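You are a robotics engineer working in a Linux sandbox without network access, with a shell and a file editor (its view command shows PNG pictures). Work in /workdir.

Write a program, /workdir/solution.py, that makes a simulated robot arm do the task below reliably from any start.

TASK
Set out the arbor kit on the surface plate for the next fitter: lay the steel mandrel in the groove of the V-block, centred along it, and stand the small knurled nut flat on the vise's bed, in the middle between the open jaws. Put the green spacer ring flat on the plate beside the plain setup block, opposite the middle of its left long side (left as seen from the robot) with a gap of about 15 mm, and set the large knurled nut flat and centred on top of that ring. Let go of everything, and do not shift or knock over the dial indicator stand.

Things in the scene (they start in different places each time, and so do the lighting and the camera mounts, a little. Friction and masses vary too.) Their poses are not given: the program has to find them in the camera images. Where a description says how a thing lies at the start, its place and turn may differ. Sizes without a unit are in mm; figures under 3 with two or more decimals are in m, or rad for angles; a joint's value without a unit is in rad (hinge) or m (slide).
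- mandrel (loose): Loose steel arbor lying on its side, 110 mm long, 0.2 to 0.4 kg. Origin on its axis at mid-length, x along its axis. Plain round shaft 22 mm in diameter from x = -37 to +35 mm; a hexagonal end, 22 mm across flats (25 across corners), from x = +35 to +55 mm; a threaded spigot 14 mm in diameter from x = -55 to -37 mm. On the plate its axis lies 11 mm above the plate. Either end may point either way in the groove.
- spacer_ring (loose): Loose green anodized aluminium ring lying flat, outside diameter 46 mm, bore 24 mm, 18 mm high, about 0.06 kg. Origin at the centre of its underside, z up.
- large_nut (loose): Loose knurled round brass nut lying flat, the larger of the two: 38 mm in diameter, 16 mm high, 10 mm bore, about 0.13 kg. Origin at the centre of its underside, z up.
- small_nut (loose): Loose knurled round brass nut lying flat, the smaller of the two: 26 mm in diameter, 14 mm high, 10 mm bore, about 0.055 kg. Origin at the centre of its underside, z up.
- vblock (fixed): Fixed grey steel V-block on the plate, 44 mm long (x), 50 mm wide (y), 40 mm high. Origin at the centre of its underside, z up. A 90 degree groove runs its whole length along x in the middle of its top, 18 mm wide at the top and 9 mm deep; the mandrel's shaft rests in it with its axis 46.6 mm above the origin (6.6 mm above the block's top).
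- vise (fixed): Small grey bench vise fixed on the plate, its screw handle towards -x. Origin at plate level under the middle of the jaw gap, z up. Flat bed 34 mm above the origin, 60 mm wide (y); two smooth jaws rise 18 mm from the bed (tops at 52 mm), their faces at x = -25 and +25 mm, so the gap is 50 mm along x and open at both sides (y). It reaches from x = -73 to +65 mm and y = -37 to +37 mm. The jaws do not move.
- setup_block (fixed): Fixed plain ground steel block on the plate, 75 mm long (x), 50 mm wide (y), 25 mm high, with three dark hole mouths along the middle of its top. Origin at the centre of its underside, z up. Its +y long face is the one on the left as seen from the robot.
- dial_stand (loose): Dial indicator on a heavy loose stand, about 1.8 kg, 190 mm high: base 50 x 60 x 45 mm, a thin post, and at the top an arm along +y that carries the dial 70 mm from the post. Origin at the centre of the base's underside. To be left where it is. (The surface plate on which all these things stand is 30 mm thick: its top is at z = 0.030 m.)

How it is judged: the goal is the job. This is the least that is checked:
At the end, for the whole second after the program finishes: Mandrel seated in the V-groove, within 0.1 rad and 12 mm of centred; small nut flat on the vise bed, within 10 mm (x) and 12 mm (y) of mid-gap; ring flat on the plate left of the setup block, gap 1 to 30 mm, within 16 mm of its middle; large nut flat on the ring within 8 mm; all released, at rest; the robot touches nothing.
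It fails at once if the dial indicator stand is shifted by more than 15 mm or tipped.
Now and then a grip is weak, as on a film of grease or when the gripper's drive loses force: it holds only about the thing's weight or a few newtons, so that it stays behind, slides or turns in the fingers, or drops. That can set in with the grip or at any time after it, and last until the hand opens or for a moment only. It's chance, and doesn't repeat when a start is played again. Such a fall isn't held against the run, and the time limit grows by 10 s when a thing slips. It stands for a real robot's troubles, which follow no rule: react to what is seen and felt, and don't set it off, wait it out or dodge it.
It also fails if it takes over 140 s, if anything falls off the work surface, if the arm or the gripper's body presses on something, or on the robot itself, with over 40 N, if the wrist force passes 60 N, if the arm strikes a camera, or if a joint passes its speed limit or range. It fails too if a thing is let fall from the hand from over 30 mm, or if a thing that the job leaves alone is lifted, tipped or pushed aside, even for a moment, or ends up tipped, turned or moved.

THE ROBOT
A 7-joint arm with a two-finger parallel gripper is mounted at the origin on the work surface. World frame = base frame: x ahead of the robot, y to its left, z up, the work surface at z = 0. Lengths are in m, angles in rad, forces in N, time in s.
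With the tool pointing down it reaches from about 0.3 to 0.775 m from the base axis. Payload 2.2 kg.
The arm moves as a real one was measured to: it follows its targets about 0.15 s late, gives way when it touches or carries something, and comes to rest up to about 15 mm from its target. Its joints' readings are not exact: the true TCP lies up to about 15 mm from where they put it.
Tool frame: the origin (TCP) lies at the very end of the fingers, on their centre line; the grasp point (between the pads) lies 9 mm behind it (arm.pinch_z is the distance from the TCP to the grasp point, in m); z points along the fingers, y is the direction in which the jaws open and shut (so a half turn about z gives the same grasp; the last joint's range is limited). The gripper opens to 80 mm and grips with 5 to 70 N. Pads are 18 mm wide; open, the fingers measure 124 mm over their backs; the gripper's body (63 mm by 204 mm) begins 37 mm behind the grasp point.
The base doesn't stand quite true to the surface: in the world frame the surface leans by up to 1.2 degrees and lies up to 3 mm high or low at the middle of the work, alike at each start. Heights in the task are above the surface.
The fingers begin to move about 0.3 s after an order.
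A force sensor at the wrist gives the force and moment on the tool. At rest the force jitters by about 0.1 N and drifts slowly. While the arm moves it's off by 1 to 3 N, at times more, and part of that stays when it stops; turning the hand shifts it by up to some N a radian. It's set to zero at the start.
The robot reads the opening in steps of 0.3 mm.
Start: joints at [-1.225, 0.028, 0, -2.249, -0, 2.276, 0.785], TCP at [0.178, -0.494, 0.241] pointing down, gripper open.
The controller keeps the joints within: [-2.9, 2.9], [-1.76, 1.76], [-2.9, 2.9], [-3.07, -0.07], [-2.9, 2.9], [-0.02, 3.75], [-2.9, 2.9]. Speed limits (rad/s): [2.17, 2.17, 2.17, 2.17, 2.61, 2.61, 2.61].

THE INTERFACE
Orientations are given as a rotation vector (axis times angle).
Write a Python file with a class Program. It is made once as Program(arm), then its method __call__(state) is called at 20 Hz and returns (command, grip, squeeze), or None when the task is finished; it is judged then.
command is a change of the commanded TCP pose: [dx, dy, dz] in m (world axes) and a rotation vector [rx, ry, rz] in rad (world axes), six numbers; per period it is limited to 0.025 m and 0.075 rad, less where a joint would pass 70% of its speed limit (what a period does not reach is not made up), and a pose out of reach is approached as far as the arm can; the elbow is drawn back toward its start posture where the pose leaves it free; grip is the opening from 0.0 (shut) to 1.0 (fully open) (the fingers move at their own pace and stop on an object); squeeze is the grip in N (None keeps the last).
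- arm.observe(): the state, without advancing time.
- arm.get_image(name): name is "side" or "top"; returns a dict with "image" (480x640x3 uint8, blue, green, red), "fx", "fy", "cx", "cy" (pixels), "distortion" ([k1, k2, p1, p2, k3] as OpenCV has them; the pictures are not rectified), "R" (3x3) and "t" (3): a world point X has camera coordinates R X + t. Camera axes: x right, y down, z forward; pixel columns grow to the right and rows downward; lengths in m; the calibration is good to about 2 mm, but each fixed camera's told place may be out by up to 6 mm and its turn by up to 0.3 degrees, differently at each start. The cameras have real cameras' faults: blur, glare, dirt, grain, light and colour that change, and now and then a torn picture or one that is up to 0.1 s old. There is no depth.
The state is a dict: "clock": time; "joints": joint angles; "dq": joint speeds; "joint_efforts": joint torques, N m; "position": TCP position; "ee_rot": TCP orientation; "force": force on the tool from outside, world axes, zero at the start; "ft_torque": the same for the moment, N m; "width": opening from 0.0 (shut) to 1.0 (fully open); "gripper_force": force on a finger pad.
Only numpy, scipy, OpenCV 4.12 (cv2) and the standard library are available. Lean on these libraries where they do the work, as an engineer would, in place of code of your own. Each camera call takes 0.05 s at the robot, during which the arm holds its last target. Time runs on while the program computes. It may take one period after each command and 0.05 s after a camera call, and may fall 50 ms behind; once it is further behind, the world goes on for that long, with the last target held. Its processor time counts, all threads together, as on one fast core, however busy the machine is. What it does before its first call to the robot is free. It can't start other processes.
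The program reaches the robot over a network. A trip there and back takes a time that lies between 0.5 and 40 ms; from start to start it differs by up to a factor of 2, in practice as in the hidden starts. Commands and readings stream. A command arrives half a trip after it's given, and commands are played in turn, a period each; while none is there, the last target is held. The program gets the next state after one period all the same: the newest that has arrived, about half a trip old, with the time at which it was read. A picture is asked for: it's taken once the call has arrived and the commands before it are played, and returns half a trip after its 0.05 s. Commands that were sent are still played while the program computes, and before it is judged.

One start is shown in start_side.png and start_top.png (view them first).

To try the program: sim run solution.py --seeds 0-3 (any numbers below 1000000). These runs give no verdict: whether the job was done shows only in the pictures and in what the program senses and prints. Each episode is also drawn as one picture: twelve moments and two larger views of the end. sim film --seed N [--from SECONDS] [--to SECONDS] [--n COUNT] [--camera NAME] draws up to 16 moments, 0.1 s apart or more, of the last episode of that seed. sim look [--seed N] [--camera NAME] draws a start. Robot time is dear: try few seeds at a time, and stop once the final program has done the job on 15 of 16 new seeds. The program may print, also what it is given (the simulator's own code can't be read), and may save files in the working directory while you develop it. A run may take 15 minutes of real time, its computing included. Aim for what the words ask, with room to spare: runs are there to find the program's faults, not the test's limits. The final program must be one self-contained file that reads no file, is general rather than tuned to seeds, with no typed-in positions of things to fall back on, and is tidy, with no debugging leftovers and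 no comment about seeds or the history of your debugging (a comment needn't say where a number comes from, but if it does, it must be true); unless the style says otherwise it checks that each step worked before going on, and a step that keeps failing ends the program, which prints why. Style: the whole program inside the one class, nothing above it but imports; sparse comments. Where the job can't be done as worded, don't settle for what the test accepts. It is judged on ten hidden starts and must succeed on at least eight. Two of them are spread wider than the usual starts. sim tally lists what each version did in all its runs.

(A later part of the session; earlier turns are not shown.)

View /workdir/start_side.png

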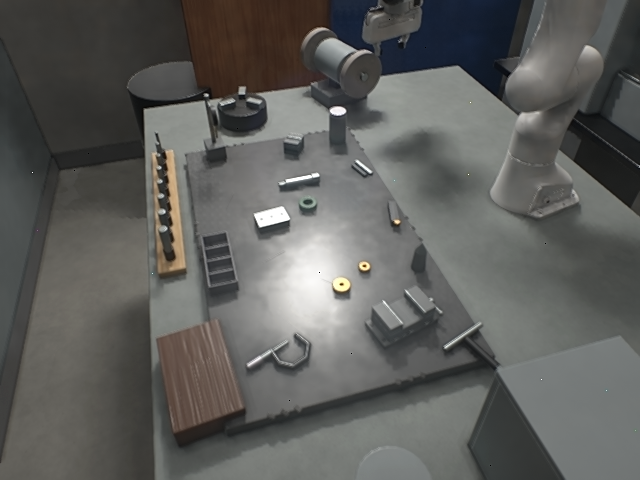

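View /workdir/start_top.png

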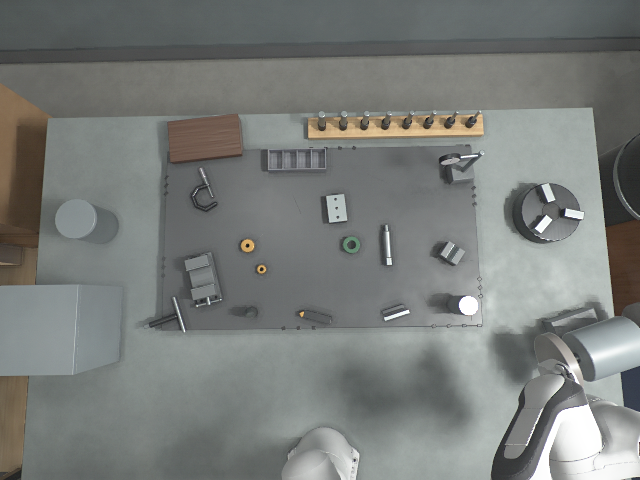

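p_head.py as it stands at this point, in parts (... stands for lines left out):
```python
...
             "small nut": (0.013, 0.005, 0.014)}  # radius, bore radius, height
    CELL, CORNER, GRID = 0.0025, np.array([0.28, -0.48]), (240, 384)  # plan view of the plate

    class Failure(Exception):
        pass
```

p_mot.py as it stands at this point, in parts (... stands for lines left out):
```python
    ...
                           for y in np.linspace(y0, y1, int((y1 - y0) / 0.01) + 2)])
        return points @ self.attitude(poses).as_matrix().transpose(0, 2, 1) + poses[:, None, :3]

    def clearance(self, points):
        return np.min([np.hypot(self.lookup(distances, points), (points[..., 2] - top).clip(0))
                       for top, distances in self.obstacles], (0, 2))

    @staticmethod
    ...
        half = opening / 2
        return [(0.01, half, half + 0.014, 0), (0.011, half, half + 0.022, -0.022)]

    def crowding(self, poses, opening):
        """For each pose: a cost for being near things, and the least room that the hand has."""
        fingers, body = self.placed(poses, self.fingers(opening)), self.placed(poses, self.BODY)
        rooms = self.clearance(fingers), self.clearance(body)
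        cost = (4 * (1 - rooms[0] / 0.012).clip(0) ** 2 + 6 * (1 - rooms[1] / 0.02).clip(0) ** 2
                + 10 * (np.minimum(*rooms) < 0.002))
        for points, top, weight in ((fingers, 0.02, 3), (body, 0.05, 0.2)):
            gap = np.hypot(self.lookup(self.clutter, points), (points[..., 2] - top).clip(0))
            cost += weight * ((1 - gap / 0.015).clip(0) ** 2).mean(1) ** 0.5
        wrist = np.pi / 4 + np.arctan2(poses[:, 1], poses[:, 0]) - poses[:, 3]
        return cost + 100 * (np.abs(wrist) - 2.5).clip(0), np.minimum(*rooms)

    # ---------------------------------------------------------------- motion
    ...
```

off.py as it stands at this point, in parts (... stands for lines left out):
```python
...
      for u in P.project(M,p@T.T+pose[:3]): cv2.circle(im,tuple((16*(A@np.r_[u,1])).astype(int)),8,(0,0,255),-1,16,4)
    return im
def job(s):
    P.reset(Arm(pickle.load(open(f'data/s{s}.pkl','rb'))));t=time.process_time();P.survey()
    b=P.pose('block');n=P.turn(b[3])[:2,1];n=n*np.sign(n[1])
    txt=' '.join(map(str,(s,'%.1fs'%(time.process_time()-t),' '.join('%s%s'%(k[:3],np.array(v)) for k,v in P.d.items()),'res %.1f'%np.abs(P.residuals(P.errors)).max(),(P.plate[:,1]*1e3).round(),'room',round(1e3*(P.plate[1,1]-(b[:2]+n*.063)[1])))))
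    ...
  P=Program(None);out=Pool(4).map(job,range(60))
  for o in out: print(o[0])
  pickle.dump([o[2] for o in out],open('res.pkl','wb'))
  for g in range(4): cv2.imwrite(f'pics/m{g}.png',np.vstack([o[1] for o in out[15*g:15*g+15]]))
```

```bash
cd /workdir; python3 - <<'E'
v=open('p_vis.py').read()
head=open('p_head.py').read()
head=head.replace('''    class Failure(Exception):
        pass
''','''    # expected errors: plate (lean, height), each camera (turn, place), joint readings
    SPREADS = np.r_[0.015, 0.015, 0.002, [0.003] * 12, [0.007] * 7]
    FRICTION = np.array([0, 0.006, 0, 0, 0.0075, 0.018, 0.023])  # rad lost by a moving joint
    LATENESS = np.array([0, 0.015, 0, 0.06, 0.055, 0.04, 0.035])  # s behind the promptest joint
    BODY = [(0.032, 0, 0.102, -0.046)]
    DIAL = np.array([(x, y, 0.19) for x in (-0.018, 0.018) for y in (0.04, 0.1)])
    # diameter, height of the middle, how far the fingertips reach below the middle
    GRIPS = {"mandrel": (0.022, 0.011, 0.0048), "small nut": (0.026, 0.007, 0.0035),
             "ring": (0.046, 0.009, 0.005), "large nut": (0.038, 0.008, 0.0045)}
    SEAT = 0.0466 - 0.011  # underside of the mandrel in the groove
    SQUEEZE = 45
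    TRIES = 4

    class Failure(Exception):
        """Ends the program."""

    class Mishap(Exception):
        """Ends one attempt."""

    def __init__(self, arm):
        self.arm = arm
        self.build_models()
        self.errors = np.zeros(len(self.SPREADS))
        self.told, self.matrix, self.images, self.fields = {}, {}, {}, {}
        self.things, self.pairs, self.sightings, self.decoys = {}, {}, [], []
        self.grip, self.held, self.guarded, self.deadline = 0.08, None, True, 140
        self.steps = self.run()

    def __call__(self, state):
        self.state = state
        return next(self.steps, None)
''')
job='''    # ---------------------------------------------------------------- the job

    def run(self):
        self.take_control()
        try:
            self.survey()
            yield from self.calibrate_hand()
            yield from self.set_out()
            print("The kit is set out.")
        except (self.Failure, self.Mishap) as reason:
            print(f"Stopped: {reason}.")
        yield from self.wait(0.3)

    def set_out(self):
        tries = dict.fromkeys(self.GRIPS, 0)
        while True:
            todo = [name for name in self.GRIPS if not self.in_place(name)]
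            if not todo:
                return
            plans, hindrances = [], []
            for name in todo:
                try:
                    if tries[name] == self.TRIES:
                        raise self.Failure(f"the {name} is not in place after {self.TRIES} tries")
                    if name == "large nut" and "ring" in todo:
                        raise self.Failure("the large nut has no ring to stand on")
                    plans.append((name, self.plan(name)))
                except self.Failure as reason:
                    hindrances.append(str(reason))
            if not plans:
                raise self.Failure("; ".join(hindrances))
            name, (_, pick, place) = min(plans, key=lambda plan: plan[1][0])
            if self.state["clock"] > self.deadline - 13:
                raise self.Failure(f"no time is left for the {name}")
            tries[name] += 1
            try:
                yield from self.pick(name, pick)
                yield from self.place(name, place)
            except self.Mishap as reason:
                print(f"{self.state['clock']:.1f} s, {name}: {reason}")
                yield from self.recover()
            yield from self.inspect()

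    def goal(self, name):
        """Where a thing belongs, as x, y, z of its underside and yaw."""
        if name == "mandrel":
            return self.pose("vblock") + (0, 0, self.SEAT, 0)
        if name == "small nut":
            return self.pose("vise") + (0, 0, 0.034, 0)
        if name == "large nut":
            return self.pose("ring") + (0, 0, self.ROUND["ring"][2], 0)
        block = self.pose("block")
        left = self.turn(block[3])[:, 1]
        left = left * np.sign(left[1])
        places = [block + np.r_[left * (0.025 + gap + 0.023), 0] for gap in (0.015, 0.013, 0.011)]
        return next((p for p in places if self.from_edge(p) > 0.005), places[0])

    def from_edge(self, pose):
        return min(*(pose[:2] - self.plate[:, 0]), *(self.plate[:, 1] - pose[:2]))

    def in_place(self, name):
        pose, goal = self.pose(name), self.goal(name)
        along, across, up = np.abs((pose - goal)[:3] @ self.turn(goal[3]))
        if name == "mandrel":
            return up < 0.003 and along < 0.007 and across < 0.005 and abs(np.sin(pose[3] - goal[3])) < 0.1
        return up < 0.003 and np.hypot(along, across) < (0.004 if name == "large nut" else 0.005)

    def plan(self, name):
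        """The cost and the hand poses of the roomiest way to pick a thing up and set it down."""
        goal = self.goal(name)
        if name == "ring" and self.from_edge(goal) < 0.005:
            raise self.Failure("the setup block is too near the plate's edge for the ring to stand "
                               "beside it with a gap of about 15 mm")
        self.map_obstacles(skip=(name,))
        if name == "ring" and self.clearance(goal[None, None, :3], 0)[0] < 0.026:
            raise self.Failure("something is in the ring's place")
        diameter = self.GRIPS[name][0]
        free = np.arange(-36, 36) * np.pi / 36
        axial = np.arange(-2, 3) * np.pi
        pose = self.pose(name)
        picks, pick_cost, pick_room = self.hand_options(
            name, pose, axial + pose[3] % np.pi if name == "mandrel" else free,
            (0, 0.1, -0.1) if name == "mandrel" else (0,), diameter + 0.024)
        yaws = {"mandrel": axial + goal[3] % np.pi,
                "small nut": np.add.outer(axial + goal[3] % np.pi, np.arange(-3, 4) * 0.1).ravel()}
        places, place_cost, place_room = self.hand_options(
            name, goal, yaws.get(name, free), np.arange(-4, 5) * 0.08, diameter + 0.016)
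        if name == "small nut":
            place_cost += 3 * np.sin(places[:, 3] - goal[3]) ** 2
        cost = ((pick_cost + 0.15 * np.abs(picks[:, 3] - self.target[3]))[:, None] + place_cost
                + 0.15 * np.abs(picks[:, 3, None] - places[:, 3]))
        a, b = np.unravel_index(cost.argmin(), cost.shape)
        if min(pick_room[a], place_room[b]) < 0.002:
            raise self.Failure(f"the hand has no room to move the {name}")
        return cost[a, b], picks[a], places[b]

    def hand_options(self, name, pose, yaws, rolls, opening):
        _, middle, reach = self.GRIPS[name]
        hands = np.array([(*pose[:2], pose[2] + middle, yaw, 0, roll) for yaw in yaws for roll in rolls])
        hands = hands[np.abs(np.pi / 4 + np.arctan2(pose[1], pose[0]) - hands[:, 3]) < 2.6]
        hands[:, :3] += self.attitude(hands).apply((0, 0, reach))
        # a hand that leans stands on a fingertip or on the thing's rim
        hands[:, 2] += (np.abs(hands[:, 5]) * (self.GRIPS[name][0] / 2 + 0.01) - 0.002).clip(0)
        cost, room = self.crowding(hands, opening, pose[2] + 0.005)
        return hands, cost + 8 * np.abs(hands[:, 5]), room

    def pick(self, name, hand):
        diameter, middle, _ = self.GRIPS[name]
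        base = self.pose(name)[2]
        self.grip = diameter + 0.024
        self.map_obstacles(skip=())
        yield from self.travel(self.level(base + 0.04, hand))
        if (yield from self.descend(hand[2], hand[2], base + 2 * middle)):
            if self.hand()[2, 3] > hand[2] + 0.003:
                raise self.Mishap("the fingers met something on the way down")
        else:
            yield from self.settle(0.001, 0.6)
        self.grip = 0
        yield from self.wait(0.45)
        yield from self.fingers_at_rest()
        if abs(self.opening() - diameter) > 0.0035:
            raise self.Mishap(f"the fingers closed to {1000 * self.opening():.0f} mm")
        self.held = self.opening()
        self.too_high = self.hand()[2, 3] - hand[2]

    def place(self, name, hand):
        diameter, middle, reach = self.GRIPS[name]
        self.map_obstacles(skip=(name,))
        load = [(0.055 if name == "mandrel" else diameter / 2, 0, diameter / 2, middle - reach)]
        expected = hand[2] + self.too_high
        yield from self.travel(self.level(expected + 0.03, hand), load)
        if not (yield from self.descend(expected - 0.012, expected, expected + 0.018)):
            raise self.Mishap("nothing was felt where it should have been set down")
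        if self.hand()[2, 3] > expected + 0.013:
            raise self.Mishap("it met something above its place")
        yield from self.release(0.016)

    def release(self, extra):
        self.held, self.grip = None, min(self.opening() + extra, 0.08)
        yield from self.wait(0.4, trimmed=False)
        yield from self.fingers_at_rest()
        yield from self.move(self.level(self.target[2] + 0.028), 0.07)

    def fingers_at_rest(self):
        widths = [np.inf] * 3
        for _ in range(30):
            widths.append(self.opening())
            if np.ptp(widths[-4:]) < 0.0005:
                return
            yield from self.step(self.target, trimmed=False)

    def recover(self):
        """Backs off, sets down whatever is still in the hand and lets go."""
        self.held, self.guarded = None, False
        holding = self.grip == 0 and self.opening() > 0.008
        self.target = self.trail[0].copy()
        yield from self.wait(0.4, trimmed=False)
        if holding:
            yield from self.move(self.level(self.target[2] + 0.006), 0.05)
            yield from self.wait(0.2, trimmed=False)
            if not (yield from self.descend(-0.003, self.target[2], 0)):
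                raise self.Failure("nothing was felt to set the thing down on")
            yield from self.release(0.016)
        else:
            yield from self.move(self.level(self.target[2] + 0.03), 0.1)
        self.guarded = True

    def inspect(self):
        """Draws the arm back out of both views and finds the loose things afresh."""
        side = 1 if self.target[1] > 0 else -1
        self.map_obstacles(skip=())
        yaw = np.clip(self.target[3], -0.7, 0.7)
        yield from self.travel(np.array([0.25, 0.25 * side, 0.14, yaw, 0, 0]), precise=False)
        yield from self.wait(0.15)
        self.photograph(4)
        self.locate_mandrel()
        self.locate_round("small nut")
        self.locate_round("large nut")
        if self.pose("large nut")[2] != self.ROUND["ring"][2]:
            self.locate_round("ring")

    def calibrate_hand(self):
        """Shows the shut fingers to the cameras and touches the plate at three free spots."""
        self.grip = 0
        scene = dict(self.images), dict(self.fields)
        self.map_obstacles(skip=())
        yield from self.move((0.3, -0.33, 0.2, 0, 0, 0))
        seen = 0
        for wish in ((0.48, -0.25), (0.64, 0.0), (0.48, 0.27)):
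            yield from self.travel(self.level(0.045, self.free_spot(wish)))
            yield from self.wait(0.35, trimmed=False)
            seen += self.sight_hand()
            if not (yield from self.descend(-0.02, 0.006, 0)) or self.hand()[2, 3] > 0.012:
                raise self.Failure("the plate was not felt where it was seen")
            self.sightings.append((self.state["joints"], None, np.zeros(3), 0, 0.0004))
            self.calibrate()
        if not seen:
            raise self.Failure("the fingers could not be made out in the side picture")
        self.images, self.fields = scene
        self.find_plate()
        self.map_clutter()

    def free_spot(self, wish):
        """A pose near wish over bare plate, broadside to the side camera and in its view."""
        places = self.cells[::5, ::5][self.on_plate(0.06)[::5, ::5]]
        places = places[np.linalg.norm(places - wish, axis=1) < 0.15]
        rays = self.eye(self.matrix["side"]) - np.c_[places, np.full(len(places), 0.045)]
        hands = np.c_[places, 0 * places[:, 0], np.arctan2(rays[:, 1], rays[:, 0]), 0 * places]
        sight = (hands[:, None, :3] + (0, 0, 0.045)
                 + (rays / rays[:, 2:])[:, None] * np.linspace(-0.045, 0.06, 12)[:, None])
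        cost = (self.crowding(hands, 0.03, 0)[0] + 5 * np.linalg.norm(places - wish, axis=1)
                + 2 * (1 - self.clearance(sight, 0) / 0.035).clip(0)
                + (1 - self.lookup(self.clutter, sight[:, :4]).min(1) / 0.03).clip(0)
                + 5 * (1 - self.lookup(self.clutter, hands[:, None])[:, 0] / 0.035).clip(0))
        return hands[cost.argmin()]

    def sight_hand(self):
        before = self.arm.observe()["joints"]
        self.photograph(3)
        joints = (before + self.arm.observe()["joints"]) / 2
        score, point, pixel = self.find_cap(joints, 12)
        if score > 0.45:
            self.sightings.append((joints, "top", point, pixel, 0.25))
        score, point, pixel = self.find_pads(joints, 11)
        if score > 0.4:
            self.sightings.append((joints, "side", point, pixel, 0.25 / score))
        self.calibrate()
        return score > 0.4

'''
a=v.index("    def measure(")
v=v[:a]+'''    def measure(self, name, pose, side_guess=None):
        """Fits a thing in each picture on its own and notes the pixels of its upper face."""
        level = pose[2] + self.models[name]["level"]
        pixels, scores = {}, {}
        for camera in self.CAMERAS:
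            guess = pose
            if camera == "side" and side_guess is not None:
                guess = self.fit(name, side_guess, (camera,), (0.0015,), False, 9)[1]
            scores[camera], fitted = self.fit(name, guess, (camera,), (0.0012, 0.0005, 0.0002), False)
            pixels[camera] = self.project(self.matrix[camera], np.r_[fitted[:2], level])
        self.things[name] = {"z": pose[2], "yaw": pose[3], "pixels": pixels, "scores": scores}

    def pose(self, name):
        thing = self.things[name]
        level = thing["z"] + self.models[name]["level"]
        top, side = (self.ground(self.matrix[c], thing["pixels"][c], level) for c in self.CAMERAS)
        share = 0.3 if name == "mandrel" or np.linalg.norm(side - top) < 0.003 else 0.0
        return np.r_[top + share * (side - top), thing["z"], thing["yaw"]]

    def pair(self, name):
        """Lets a thing that both cameras see well tie the two together."""
        thing = self.things[name]
        self.pairs.pop(name, None)
        if min(thing["scores"].values()) > 0.3:
            self.pairs[name] = (self.models[name]["level"], thing["pixels"],
                                0.001 if name in self.ROUND else 0.0025 if name == "can" else 0.0015)
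        self.calibrate()

    def survey(self):
        self.photograph(6)
        for name in self.ROUND:
            score, cell, top = next(self.peaks(self.colour_scores(name, "top", 0), 1))
            if score < 0.7:
                raise self.Failure(f"the {name} was not found")
            near = cv2.circle(np.zeros(self.GRID, np.float32), cell[::-1], 12, 1, -1)
            side = next(self.peaks(self.colour_scores(name, "side", 0) * near, 1))[2]
            self.measure(name, np.r_[top, 0, 0], np.r_[side, 0, 0])
            self.pair(name)
        self.find_plate()
        for name in ("can", "block", "tray", "stand", "vise", "vblock"):
            score, pose = (self.search_stand() if name == "stand" else
                           self.search_upright(name) if name == "can" else self.search(name))[0]
            if score < 0.28 and name in ("can", "tray"):
                continue
            if score < 0.25:
                raise self.Failure(f"the {name} was not found")
            self.measure(name, pose)
            if name not in ("tray", "stand"):
                self.pair(name)
        for name in list(self.pairs):
            self.measure(name, self.fit(name, self.pose(name), self.CAMERAS, (0.001, 0.0004))[1])
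            self.pair(name)
        self.find_plate()
        fits = self.search_mandrel(0)
        self.measure("mandrel", fits[0][1])
        self.decoys = [pose for _, pose in fits if np.linalg.norm((pose - fits[0][1])[:2]) > 0.07]
        # the lathe centre is faint, so a close runner-up is avoided as well
        (best, first), *others = self.search_upright("centre")
        self.measure("centre", first)
        for score, pose in others:
            if score > best - 0.05 and np.linalg.norm(pose - first) > 0.02:
                self.measure("centre's rival", pose)
                break
        self.map_clutter()

    def locate_mandrel(self):
        fits = [(score, pose) for score, pose in self.search_mandrel(0)
                if all(np.linalg.norm((pose - decoy)[:2]) > 0.015 for decoy in self.decoys)]
        fits += self.search_mandrel(self.SEAT, self.pose("vblock"))
        score, pose = max(fits, key=lambda f: f[0])
        if score < 0.6:
            raise self.Failure("the mandrel is lost from view")
        self.measure("mandrel", pose)

    def locate_round(self, name):
        """Finds a ring or nut by its colour, on the plate or on top of something."""
        score, _, place = next(self.peaks(self.colour_scores(name, "top", 0.015), 1))
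        if score < 0.5:
            raise self.Failure(f"the {name} is lost from view")
        height = self.ROUND[name][2]
        pixel = self.project(self.matrix["top"], np.r_[place, 0.015 + height])
        self.map_obstacles(skip=(name, "small nut", "large nut", "centre's rival"))
        fits = []
        for z, distances in [(0.0, None)] + self.obstacles:
            pose = np.r_[self.ground(self.matrix["top"], pixel, z + height), z, 0]
            if z == 0 or (z < 0.055 and self.lookup(distances, pose[None, None])[0, 0] < 0.003):
                fits.append(self.fit(name, pose, self.CAMERAS, (0.001, 0.0005)))
        # it cannot lie inside what is under it
        self.measure(name, max(fits, key=lambda f: f[1][2])[1])

'''
v=v.replace('''            "post":''','''            "tray": (32, True, [box((-30, 30), (-80, 80), (0, 32))]),
            "post":''')
v=v.replace("        self.streaks =","        self.models[\"centre's rival\"] = self.models[\"centre\"]\n        self.streaks =")
v=v.replace("for z, pixels, spread in self.pairs:","for z, pixels, spread in self.pairs.values():")
v=v.replace("steps, turning=True):","steps, turning=True, reach=2):").replace("span = np.arange(-2, 3)","span = np.arange(-reach, reach + 1)")
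v=v.replace('''def search_mandrel(self, z=0.0):''','''def search_mandrel(self, z, near=None):''')
v=v.replace('''        fits = []
        for value, (row, col), xy in self.peaks(best, 4):''','''        if near is not None:
            best[np.linalg.norm(self.cells - near[:2], axis=2) > 0.03] = -1
        fits = []
        for value, (row, col), xy in self.peaks(best, 6 if near is None else 1):''')
v=v.replace('self.search_upright("post")[:3]','self.search_upright("post")[:4]')
old=v[v.index("            for part in self.models[name][\"parts\"]:\n                cells"):v.index("        return cv2.dilate(mask")]
v=v.replace(old,'''            for part in self.models[name]["parts"]:
                self.draw_part(mask, part @ self.turn(pose[3]).T + pose[:3])
''')
h=open('p_hand.py').read()
h=h.replace('''        a, b, x0, z0, z1, z2 = self.CAP
        rim = np.c_[x0 + a * np.cos(angle), b * np.sin(angle),
                    z0 + z1 * np.cos(angle) + z2 * np.cos(2 * angle)]
''','''        rim = np.c_[0.0347 * np.cos(angle), 0.0336 * np.sin(angle), 0.01 * np.cos(angle) - 0.2905]
''')
h=h.replace("        facing = np.sign((self.eye(matrix) - hand[:3, 3]) @ hand[:3, 0])\n","")
h=h.replace("        for channel, half, profile in self.FINGERS:\n",'''        # channel, half width and outline (y, height) in mm of a pad, a tip, a finger and the body
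        for channel, half, profile in ((0, 8.8, ((0, 0), (8, 0), (8, 18), (0, 18))),
                                       (1, 8.8, ((8, 0), (14.5, 0), (15.5, 15.5), (8, 15.5))),
                                       (1, 10, ((8, 15.5), (15.5, 15.5), (29, 40), (17, 40))),
                                       (2, 16, ((0, 46), (60, 46), (60, 110), (0, 110)))):
''')
a=h.index("        windows = np.lib")
h=h[:a]+'''        windows = np.lib.stride_tricks.sliding_window_view(patch.astype(float), size[::-1])
        windows = windows.reshape(-1, len(rows))
        power = (windows @ basis) ** 2
        pads, tips, _ = (windows @ drawing.reshape(-1, 3) / drawing.sum((0, 1))).T
        score = power[:, 3:].sum(1) * (tips > pads)
        best = score.argmax()
        explained = power[best, 4:].sum() / (windows[best] @ windows[best] - power[best, :4].sum())
        return explained, np.zeros(3), centre + self.summit(score.reshape(2 * reach + 1, -1))[1]

'''
m=open('p_mot.py').read()
m=m.replace('''    def clearance(self, points):
        return np.min([np.hypot(self.lookup(distances, points), (points[..., 2] - top).clip(0))
                       for top, distances in self.obstacles], (0, 2))''','''    def clearance(self, points, floor):
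        """For each set of points, its distance from the known things that rise above floor."""
        return np.min([np.hypot(self.lookup(distances, points), (points[..., 2] - top).clip(0))
                       for top, distances in self.obstacles if top > floor], (0, 2))''')
m=m.replace("def crowding(self, poses, opening):","def crowding(self, poses, opening, floor):").replace("self.clearance(fingers), self.clearance(body)","self.clearance(fingers, floor), self.clearance(body, floor)")
m=m.replace('''        wrist = np.pi / 4 + np.arctan2(poses[:, 1], poses[:, 0]) - poses[:, 3]
        return cost + 100 * (np.abs(wrist) - 2.5).clip(0), np.minimum(*rooms)''','''        return cost, np.minimum(*rooms)''')
a=m.index("    def step(")
m=m[:a]+'''    def take_control(self):
        attitude = Rotation.from_rotvec(self.state["ee_rot"])
        self.sent = self.state["position"], attitude
        self.target = np.r_[self.hand()[:3, 3], attitude.as_euler("ZYX")[0], 0, 0]
        self.trail, self.trim = [self.target] * 7, np.zeros(6)

    def difference(self, pose, matrices):
        """Shift and rotation vector that lead from 4x4 matrices to a hand pose."""
        turned = self.attitude(pose) * Rotation.from_matrix(matrices[..., :3, :3]).inv()
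        return np.concatenate([pose[:3] - matrices[..., :3, 3], turned.as_rotvec()], -1)

    def step(self, target, trimmed=True):
        """One period towards target, making up for friction and trimming away what remains."""
        if self.held and self.opening() < self.held - 0.005:
            raise self.Mishap("it slipped from the fingers")
        if self.guarded and np.linalg.norm(self.state["force"]) > 28:
            raise self.Mishap("the hand ran into something")
        before, self.target = self.trail[-1], np.array(target, float)
        self.trail = self.trail[1:] + [self.target]
        hands = self.hand_poses(self.state["joints"] + np.eye(8, 7, -1) * 1e-4, self.errors)
        lags = self.difference(self.trail[2], hands)
        self.lag, jacobian = lags[0], (lags[0] - lags[1:]).T / 1e-4
        spin = (self.attitude(self.target) * self.attitude(before).inv()).as_rotvec()
        rates = np.linalg.pinv(jacobian, 0.02) @ np.r_[self.target[:3] - before[:3], spin] * 20
        ahead = jacobian @ (self.FRICTION * np.tanh(rates / 0.015) + self.LATENESS * rates)
        swept = np.ptp(self.trail, axis=0)
        if trimmed and swept[:2].max() < 0.015 and swept[3:].max() < 0.06:
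            gain = np.array([0.14, 0.14, 0.12 * (swept[2] < 0.01), 0.1, 0.1, 0.1])
            self.trim += gain * self.lag
        offset = self.trim + ahead
        wanted = self.rigid((Rotation.from_rotvec(offset[3:]) * self.attitude(self.target)).as_rotvec(),
                            self.target[:3] + offset[:3])
        # from the plate frame to the frame of the robot's own readings
        wanted = self.rigid(self.state["ee_rot"], self.state["position"]) @ np.linalg.solve(hands[0], wanted)
        shift = wanted[:3, 3] - self.sent[0]
        twist = (Rotation.from_matrix(wanted[:3, :3]) * self.sent[1].inv()).as_rotvec()
        shift /= max(1, np.linalg.norm(shift) / 0.024)
        twist /= max(1, np.linalg.norm(twist) / 0.072)
        self.sent = self.sent[0] + shift, Rotation.from_rotvec(twist) * self.sent[1]
        yield np.r_[shift, twist], self.grip / 0.08, self.SQUEEZE

    def wait(self, seconds, trimmed=True):
        for _ in range(round(20 * seconds)):
            yield from self.step(self.target, trimmed)

    def settle(self, tolerance, seconds):
        for _ in range(round(20 * seconds)):
            yield from self.step(self.target)
            if (np.abs(self.trail[2] - self.target)[:3].max() < tolerance
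                    and np.abs(self.lag[:3]).max() < tolerance
                    and np.abs(self.lag[3:]).max() < 12 * tolerance):
                return

    def move(self, goal, speed=0.42):
        start = self.target
        way = np.array(goal) - start
        length = np.linalg.norm(way[:3])
        seconds = max(1.57 * length / speed, 1.57 * np.linalg.norm(way[3:]) / 1.25,
                      np.sqrt(length / 0.22))
        for share in 0.5 - 0.5 * np.cos(np.linspace(0, np.pi, int(20 * seconds) + 2)[1:]):
            yield from self.step(start + share * way)

    def level(self, z, pose=None):
        pose = self.target if pose is None else pose
        return np.r_[pose[:2], z, pose[3:]]

    def travel(self, goal, load=(), precise=True):
        """Up, across and down to goal, no higher than needed to pass over everything."""
        path = self.target + np.linspace(0, 1, 40)[:, None] * (goal - self.target)
        slabs = self.fingers(max(self.grip, self.opening())) + self.BODY + list(load)
        points = self.placed(np.c_[path[:, :2], np.zeros(len(path)), path[:, 3:]], slabs)
        height = 0.042 - points[..., 2].min()
        for top, distances in self.obstacles:
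            near = self.lookup(distances, points) < 0.025
            if near.any():
                height = max(height, top + 0.018 - points[near][:, 2].min())
        if height > self.target[2]:
            yield from self.move(self.level(height), 0.22)
        yield from self.move(self.level(max(height, goal[2]), goal))
        if precise:
            yield from self.settle(0.007, 1.5)
            if self.target[2] > goal[2] + 0.005:
                yield from self.move(goal, 0.18)

    def descend(self, lowest, expected, narrow):
        """Lowers the hand until it is at lowest or meets something, and says if it met something.

        It slows down near the expected height and must be well centred by the narrow height.
        """
        rest, speed, patience = self.state["force"][2], 0.02, 30
        while self.target[2] > lowest:
            speed = min(speed + 0.01, np.clip(3 * (self.target[2] - expected), 0.02, 0.06))
            if patience and np.linalg.norm(self.lag[:2]) > 0.003 + 0.3 * max(self.target[2] - narrow, 0):
                speed, patience = 0.006, patience - 1
            yield from self.step(self.level(max(self.target[2] - speed / 20, lowest)))
            rest = min(rest, 0.9 * rest + 0.1 * self.state["force"][2])
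            if self.state["force"][2] - rest > 4.5:
                self.target = self.level(self.target[2] + speed / 10)
                self.trail = [self.target] * 7
                yield from self.wait(0.1, trimmed=False)
                return True
        return False
'''
open('solution.py','w').write(head+job+v+h+m)
E
cat > off.py <<'E'
import pickle,cv2,numpy as np,sys,time
cv2.setNumThreads(1)
from solution import Program
class Arm:
    def __init__(s,d): s.d=d;s.i=0
    def get_image(s,n): s.i+=1; return s.d[n][s.i%len(s.d[n])]
def draw(P,cam,name,pose,S=5,W=190,lines=True):
    M=P.matrix[cam];m=P.models[name];T=P.turn(pose[3])
    c=P.project(M,pose[:3]+[0,0,m['parts'][0][:,2].max()/2 if name!='stand' else .09])
    S={'vise':2.8,'stand':2,'can':3.2,'mandrel':3.2,'tray':2}.get(name,5)*W/190
    A=np.array([[S,0,W/2-S*c[0]],[0,S,W/2-S*c[1]]])
    im=cv2.warpAffine(P.images[cam][...,0],A,(W,W),flags=cv2.INTER_CUBIC)
    im=cv2.cvtColor(cv2.normalize(im,None,0,255,cv2.NORM_MINMAX).astype(np.uint8),8)
    p,_,_=P.outline(m,(P.eye(M)-pose[:3])@T)
    if lines:
      for u in P.project(M,p@T.T+pose[:3]): cv2.circle(im,tuple((16*(A@np.r_[u,1])).astype(int)),8,(0,0,255),-1,16,4)
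    return im
def load(s):
    d=pickle.load(open(f'data/s{s}.pkl','rb'));P=Program(Arm(d));P.state=d['st'];P.take_control();P.survey();return P
def job(s):
    P=load(s);txt='%2d res %.1f '%(s,np.abs(P.residuals(P.errors)).max())+' '.join('%s %.2f'%(n[:3],np.mean(list(t['scores'].values()))) for n,t in P.things.items())+' |'
    P.target[3]=.5
    for n in P.GRIPS:
        try:
            if n=='large nut':
                g=P.goal('ring');P.things['ring']['pixels']={c:P.project(P.matrix[c],g[:3]+[0,0,.018]) for c in P.CAMERAS}
            c,a,b=P.plan(n);txt+=' %s %.1f'%(n[:3],c)
            if c>2: txt+='(%.2f %.2f rm %d %d)'%(a[5],b[5],*[1e3*P.crowding(h[None],P.GRIPS[n][0]+.02,h[2]+.001)[1][0] for h in(a,b)])
            if n=='ring': txt+=' cl%d'%(1e3*P.lookup(P.clutter,P.goal(n)[None,None])[0,0])
        except P.Failure as e: txt+=' [%s]'%str(e)[:40]
    P=P;return txt,np.hstack([draw(P,c,n,P.pose(n),W=140) for n in("tray", "large nut", "mandrel", "small nut", "stand", "vblock", "centre") for c in P.CAMERAS if n in P.things or 0] +[np.zeros((140,280,3),np.uint8)]*('tray' not in P.things))
if __name__=='__main__':
  from multiprocessing import Pool
  out=Pool(4).map(job,range(60))
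  for o in out: print(o[0])
  for g in range(4): cv2.imwrite(f'pics/m{g}.png',np.vstack([o[1] for o in out[15*g:15*g+15]]))
E
export OMP_NUM_THREADS=1 OPENBLAS_NUM_THREADS=1; python3 off.py
```

View /workdir/pics/m3.png

```text
 0 res 1.4 rin 0.76 lar 0.81 sma 0.79 can 0.65 blo 0.76 tra 0.65 sta 0.46 vis 0.52 vbl 0.48 man 0.42 cen 0.55 | man 2.9(-0.10 0.00 rm 8 162) sma 0.7 rin 0.1 cl94 lar 0.1
 1 res 1.4 rin 0.79 lar 0.76 sma 0.76 can 0.61 blo 0.73 tra 0.70 sta 0.51 vis 0.58 vbl 0.49 man 0.37 cen 0.57 | man 0.5 sma 0.1 rin 1.5 cl0 lar 1.2
 2 res 1.8 rin 0.68 lar 0.82 sma 0.67 can 0.66 blo 0.69 tra 0.70 sta 0.49 vis 0.31 vbl 0.53 man 0.36 cen 0.59 | man 0.9 sma 3.1(0.00 0.32 rm 31 12) rin 0.2 cl98 lar 0.1
 3 res 1.4 rin 0.75 lar 0.70 sma 0.66 can 0.70 blo 0.78 tra 0.70 sta 0.56 vis 0.51 vbl 0.48 man 0.42 cen 0.56 | man 0.7 sma 0.1 rin 0.2 cl67 lar 0.1
 4 res 1.4 rin 0.61 lar 0.68 sma 0.68 can 0.63 blo 0.66 tra 0.50 sta 0.50 vis 0.50 vbl 0.53 man 0.37 cen 0.67 | man 0.2 sma 0.1 rin 0.1 cl205 lar 0.1
 5 res 1.8 rin 0.76 lar 0.80 sma 0.76 can 0.63 blo 0.66 tra 0.68 sta 0.50 vis 0.54 vbl 0.51 man 0.47 cen 0.70 | man 0.3 sma 1.1 rin 0.1 cl98 lar 0.1
 6 res 1.2 rin 0.72 lar 0.70 sma 0.65 can 0.58 blo 0.58 tra 0.66 sta 0.46 vis 0.49 vbl 0.53 man 0.37 cen 0.51 | man 0.3 sma 0.2 rin 4.7(0.00 -0.08 rm 47 2) cl50 lar 2.0(0.00 -0.24 rm 22 22)
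 7 res 1.4 rin 0.76 lar 0.81 sma 0.77 can 0.61 blo 0.78 tra 0.73 sta 0.59 vis 0.52 vbl 0.47 man 0.40 cen 0.58 | man 2.2(0.10 0.00 rm 13 216) sma 0.1 rin 0.1 cl64 lar 0.3
 8 res 1.7 rin 0.71 lar 0.80 sma 0.74 can 0.64 blo 0.66 tra 0.64 sta 0.50 vis 0.55 vbl 0.46 man 0.39 cen 0.64 | [the hand has no room to move the mandrel] sma 0.1 rin 0.2 cl18 lar 0.2
 9 res 1.2 rin 0.74 lar 0.73 sma 0.75 can 0.55 blo 0.71 tra 0.58 sta 0.51 vis 0.47 vbl 0.47 man 0.40 cen 0.51 | man 0.1 sma 0.0 rin 0.4 cl64 lar 0.1
10 res 1.6 rin 0.73 lar 0.79 sma 0.76 can 0.61 blo 0.76 tra 0.62 sta 0.56 vis 0.45 vbl 0.51 man 0.43 cen 0.58 | man 0.2 sma 0.0 [the setup block is too near the plate's ] lar 0.8
11 res 1.2 rin 0.72 lar 0.82 sma 0.60 can 0.60 blo 0.67 tra 0.60 sta 0.51 vis 0.55 vbl 0.50 man 0.42 cen 0.49 | man 0.2 sma 1.8 rin 0.1 cl58 lar 0.2
12 res 1.0 rin 0.71 lar 0.82 sma 0.73 can 0.73 blo 0.77 tra 0.76 sta 0.58 vis 0.50 vbl 0.57 man 0.39 cen 0.54 | man 0.3 sma 0.1 [the setup block is too near the plate's ] lar 1.4
13 res 1.4 rin 0.70 lar 0.80 sma 0.74 can 0.65 blo 0.77 tra 0.64 sta 0.46 vis 0.44 vbl 0.44 man 0.33 cen 0.45 | man 0.4 sma 0.2 rin 0.8 cl49 lar 0.3
14 res 2.1 rin 0.72 lar 0.81 sma 0.78 can 0.53 blo 0.77 tra 0.70 sta 0.58 vis 0.55 vbl 0.49 man 0.40 cen 0.48 | man 0.1 sma 0.1 rin 0.4 cl57 lar 0.1
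15 res 2.0 rin 0.74 lar 0.83 sma 0.78 can 0.67 blo 0.66 tra 0.73 sta 0.57 vis 0.56 vbl 0.52 man 0.38 cen 0.52 | man 0.2 sma 0.4 rin 0.1 cl127 lar 0.2
16 res 1.0 rin 0.66 lar 0.79 sma 0.71 can 0.74 blo 0.67 tra 0.65 sta 0.54 vis 0.46 vbl 0.56 man 0.41 cen 0.56 | man 0.2 sma 0.1 rin 0.6 cl16 lar 0.7
17 res 1.5 rin 0.67 lar 0.78 sma 0.77 can 0.69 blo 0.44 tra 0.57 sta 0.51 vis 0.50 vbl 0.55 man 0.37 cen 0.54 | man 0.1 sma 0.4 rin 5.4(0.00 -0.08 rm 19 6) cl45 lar 3.0(0.00 -0.24 rm 17 15)
18 res 0.8 rin 0.76 lar 0.78 sma 0.78 can 0.55 blo 0.63 tra 0.73 sta 0.47 vis 0.58 vbl 0.55 man 0.39 cen 0.67 | man 0.2 sma 0.3 rin 0.1 cl193 lar 0.2
19 res 1.2 rin 0.73 lar 0.81 sma 0.74 can 0.73 blo 0.73 tra 0.72 sta 0.54 vis 0.52 vbl 0.39 man 0.36 cen 0.62 | [the hand has no room to move the mandrel] sma 0.2 rin 0.7 cl17 lar 0.6
20 res 2.2 rin 0.73 lar 0.81 sma 0.79 can 0.59 blo 0.70 tra 0.63 sta 0.52 vis 0.54 vbl 0.58 man 0.52 cen 0.60 | man 0.4 sma 0.9 rin 0.1 cl147 lar 0.1
21 res 3.6 rin 0.72 lar 0.76 sma 0.65 can 0.60 blo 0.67 tra 0.63 sta 0.43 vis 0.49 vbl 0.48 man 0.36 cen 0.55 | man 0.2 sma 1.3 [something is in the ring's place] lar 1.9
22 res 1.5 rin 0.74 lar 0.84 sma 0.75 can 0.66 blo 0.69 tra 0.66 sta 0.47 vis 0.57 vbl 0.53 man 0.44 cen 0.50 | man 1.1 sma 0.1 rin 0.4 cl97 lar 0.4
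23 res 2.1 rin 0.75 lar 0.76 sma 0.75 can 0.55 blo 0.75 tra 0.70 sta 0.63 vis 0.51 vbl 0.56 man 0.42 cen 0.58 | man 0.3 sma 0.3 rin 0.2 cl57 lar 0.1
24 res 2.0 rin 0.71 lar 0.64 sma 0.68 can 0.60 blo 0.70 tra 0.70 sta 0.48 vis 0.35 vbl 0.54 man 0.41 cen 0.56 | man 0.3 sma 3.7(0.00 0.32 rm 41 11) rin 0.1 cl97 lar 0.3
25 res 1.7 rin 0.67 lar 0.79 sma 0.75 can 0.55 blo 0.74 tra 0.67 sta 0.51 vis 0.47 vbl 0.46 man 0.37 cen 0.58 | man 0.4 sma 0.3 rin 0.9 cl15 lar 0.7
26 res 1.6 rin 0.68 lar 0.81 sma 0.78 can 0.66 blo 0.74 tra 0.65 sta 0.54 vis 0.60 vbl 0.47 man 0.44 cen 0.60 | man 0.0 sma 0.1 rin 0.2 cl56 lar 0.1
27 res 1.3 rin 0.74 lar 0.79 sma 0.62 can 0.60 blo 0.76 tra 0.69 sta 0.58 vis 0.46 vbl 0.60 man 0.42 cen 0.52 | man 0.1 [the hand has no room to move the small n] rin 1.4 cl60 lar 0.1
28 res 1.1 rin 0.71 lar 0.75 sma 0.78 can 0.61 blo 0.75 tra 0.66 sta 0.54 vis 0.51 vbl 0.45 man 0.44 cen 0.50 | man 0.7 sma 0.2 [the setup block is too near the plate's ] lar 1.5
29 res 0.9 rin 0.72 lar 0.76 sma 0.75 can 0.62 blo 0.75 tra 0.65 sta 0.54 vis 0.50 vbl 0.56 man 0.46 cen 0.52 | man 0.2 sma 0.1 rin 0.2 cl70 lar 0.5
30 res 1.3 rin 0.69 lar 0.80 sma 0.75 can 0.71 blo 0.75 tra 0.74 sta 0.57 vis 0.54 vbl 0.53 man 0.34 cen 0.60 | man 0.4 sma 0.2 rin 1.0 cl17 lar 0.6
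31 res 0.9 rin 0.63 lar 0.74 sma 0.68 can 0.59 blo 0.69 tra 0.57 sta 0.49 vis 0.41 vbl 0.51 man 0.43 cen 0.50 | man 0.2 sma 1.8 rin 0.2 cl191 lar 1.7
32 res 1.4 rin 0.76 lar 0.73 sma 0.63 can 0.67 blo 0.61 tra 0.66 sta 0.47 vis 0.52 vbl 0.59 man 0.42 cen 0.53 | man 1.3 sma 0.4 [something is in the ring's place] lar 0.2
33 res 1.8 rin 0.74 lar 0.77 sma 0.78 can 0.70 blo 0.80 tra 0.57 sta 0.51 vis 0.46 vbl 0.53 man 0.39 cen 0.61 | man 0.2 sma 0.3 [the setup block is too near the plate's ] lar 0.5
34 res 1.4 rin 0.72 lar 0.74 sma 0.66 can 0.66 blo 0.59 tra 0.72 sta 0.52 vis 0.52 vbl 0.57 man 0.30 cen 0.60 | man 0.3 sma 0.0 rin 0.3 cl21 lar 0.2
35 res 1.7 rin 0.64 lar 0.75 sma 0.74 can 0.66 blo 0.66 tra 0.62 sta 0.60 vis 0.54 vbl 0.46 man 0.43 cen 0.43 | man 0.4 sma 0.3 [something is in the ring's place] lar 0.2
36 res 1.0 rin 0.74 lar 0.80 sma 0.78 can 0.62 blo 0.76 tra 0.65 sta 0.53 vis 0.55 vbl 0.61 man 0.35 cen 0.64 | man 0.1 sma 0.0 rin 0.6 cl59 lar 0.1
37 res 1.8 rin 0.74 lar 0.80 sma 0.75 can 0.72 blo 0.71 tra 0.68 sta 0.49 vis 0.52 vbl 0.48 man 0.41 cen 0.70 | [the hand has no room to move the mandrel] sma 0.2 rin 0.2 cl98 lar 0.1
38 res 0.5 rin 0.74 lar 0.79 sma 0.70 can 0.58 blo 0.67 tra 0.64 sta 0.55 vis 0.53 vbl 0.57 man 0.37 cen 0.48 | man 1.1 sma 0.1 rin 7.3(0.00 -0.32 rm 19 2) cl0 lar 0.7
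39 res 2.7 rin 0.71 lar 0.80 sma 0.79 can 0.61 blo 0.71 tra 0.69 sta 0.53 vis 0.52 vbl 0.49 man 0.31 cen 0.53 cen 0.35 | man 0.3 sma 0.1 rin 2.4(0.00 0.00 rm 13 18) cl146 lar 0.2
40 res 1.9 rin 0.72 lar 0.71 sma 0.75 can 0.66 blo 0.73 tra 0.64 sta 0.53 vis 0.50 vbl 0.48 man 0.38 cen 0.58 | man 0.2 sma 0.1 rin 2.2(0.00 -0.08 rm 40 6) cl39 [the hand has no room to move the large n]
41 res 1.2 rin 0.73 lar 0.73 sma 0.78 can 0.64 blo 0.71 tra 0.70 sta 0.59 vis 0.55 vbl 0.47 man 0.42 cen 0.60 | [the hand has no room to move the mandrel] sma 0.3 rin 0.9 cl32 lar 0.6
42 res 1.0 rin 0.65 lar 0.73 sma 0.66 can 0.55 blo 0.65 tra 0.65 sta 0.48 vis 0.39 vbl 0.47 man 0.27 cen 0.56 | man 0.3 sma 0.1 rin 0.4 cl18 lar 0.3
43 res 0.9 rin 0.74 lar 0.82 sma 0.76 can 0.68 blo 0.70 tra 0.66 sta 0.57 vis 0.53 vbl 0.47 man 0.39 cen 0.74 | man 0.4 sma 0.1 rin 0.1 cl203 lar 0.2
44 res 2.7 rin 0.72 lar 0.68 sma 0.62 can 0.70 blo 0.72 tra 0.75 sta 0.54 vis 0.53 vbl 0.48 man 0.41 cen 0.47 cen 0.33 | man 3.3(0.10 0.00 rm 7 38) sma 0.1 rin 0.1 cl84 lar 0.1
45 res 1.9 rin 0.78 lar 0.76 sma 0.65 can 0.63 blo 0.71 tra 0.71 sta 0.55 vis 0.48 vbl 0.52 man 0.40 cen 0.47 cen 0.47 | man 0.4 sma 0.2 [the setup block is too near the plate's ] lar 0.3
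46 res 1.0 rin 0.75 lar 0.82 sma 0.66 can 0.68 blo 0.75 tra 0.69 sta 0.54 vis 0.45 vbl 0.54 man 0.34 cen 0.61 | man 0.9 sma 5.6(0.00 0.00 rm 3 12) rin 1.2 cl65 lar 0.1
47 res 1.9 rin 0.74 lar 0.78 sma 0.70 can 0.62 blo 0.78 tra 0.68 sta 0.52 vis 0.55 vbl 0.42 man 0.41 cen 0.34 cen 0.46 | man 0.2 sma 0.0 rin 0.3 cl62 lar 0.1
48 res 1.1 rin 0.69 lar 0.79 sma 0.73 can 0.67 blo 0.71 tra 0.74 sta 0.45 vis 0.57 vbl 0.49 man 0.48 cen 0.58 | man 0.3 sma 0.4 [the hand has no room to move the ring] lar 1.6
49 res 2.1 rin 0.77 lar 0.75 sma 0.75 can 0.65 blo 0.74 tra 0.70 sta 0.47 vis 0.56 vbl 0.49 man 0.46 cen 0.54 | man 0.5 sma 0.0 rin 0.4 cl67 lar 0.1
50 res 1.1 rin 0.64 lar 0.77 sma 0.76 can 0.66 blo 0.68 tra 0.62 sta 0.50 vis 0.44 vbl 0.50 man 0.40 cen 0.53 | man 0.2 sma 3.0(0.00 0.32 rm 19 12) rin 0.9 cl13 lar 0.8
51 res 1.8 rin 0.77 lar 0.76 sma 0.76 can 0.65 blo 0.61 tra 0.69 sta 0.49 vis 0.53 vbl 0.60 man 0.37 cen 0.56 | man 4.5(0.10 0.00 rm 7 14) sma 0.4 rin 0.4 cl99 lar 0.2
52 res 1.0 rin 0.71 lar 0.81 sma 0.79 can 0.71 blo 0.73 tra 0.66 sta 0.58 vis 0.54 vbl 0.43 man 0.37 cen 0.61 | man 2.8(0.00 0.32 rm 71 19) sma 0.1 rin 1.0 cl12 lar 0.9
53 res 1.7 rin 0.73 lar 0.82 sma 0.75 can 0.73 blo 0.72 tra 0.78 sta 0.53 vis 0.55 vbl 0.49 man 0.43 cen 0.60 | man 2.9(-0.10 0.00 rm 8 206) sma 0.2 rin 0.3 cl18 lar 0.2
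54 res 1.4 rin 0.77 lar 0.76 sma 0.66 can 0.67 blo 0.72 tra 0.68 sta 0.46 vis 0.60 vbl 0.50 man 0.39 cen 0.50 | man 2.7(0.10 0.00 rm 9 45) sma 0.1 rin 0.2 cl68 lar 0.2
55 res 1.7 rin 0.68 lar 0.79 sma 0.75 can 0.56 blo 0.65 tra 0.62 sta 0.52 vis 0.48 vbl 0.58 man 0.31 cen 0.50 | man 0.7 sma 0.0 rin 0.1 cl96 lar 0.2
56 res 1.3 rin 0.72 lar 0.81 sma 0.67 can 0.63 blo 0.72 tra 0.69 sta 0.54 vis 0.52 vbl 0.55 man 0.41 cen 0.60 | man 1.0 sma 0.3 rin 1.0 cl23 lar 0.3
57 res 1.4 rin 0.76 lar 0.77 sma 0.69 can 0.69 blo 0.57 tra 0.69 sta 0.60 vis 0.53 vbl 0.62 man 0.38 cen 0.52 | man 0.3 sma 0.2 rin 0.4 cl65 lar 0.1
58 res 0.7 rin 0.70 lar 0.77 sma 0.71 can 0.56 blo 0.76 tra 0.55 sta 0.43 vis 0.51 vbl 0.55 man 0.37 cen 0.45 | man 0.2 [the hand has no room to move the small n] rin 0.1 cl72 lar 0.1
59 res 1.3 rin 0.72 lar 0.78 sma 0.77 can 0.61 blo 0.77 tra 0.67 sta 0.48 vis 0.57 vbl 0.58 man 0.35 cen 0.58 | man 1.9 sma 0.3 rin 1.4 cl65 lar 1.4
```

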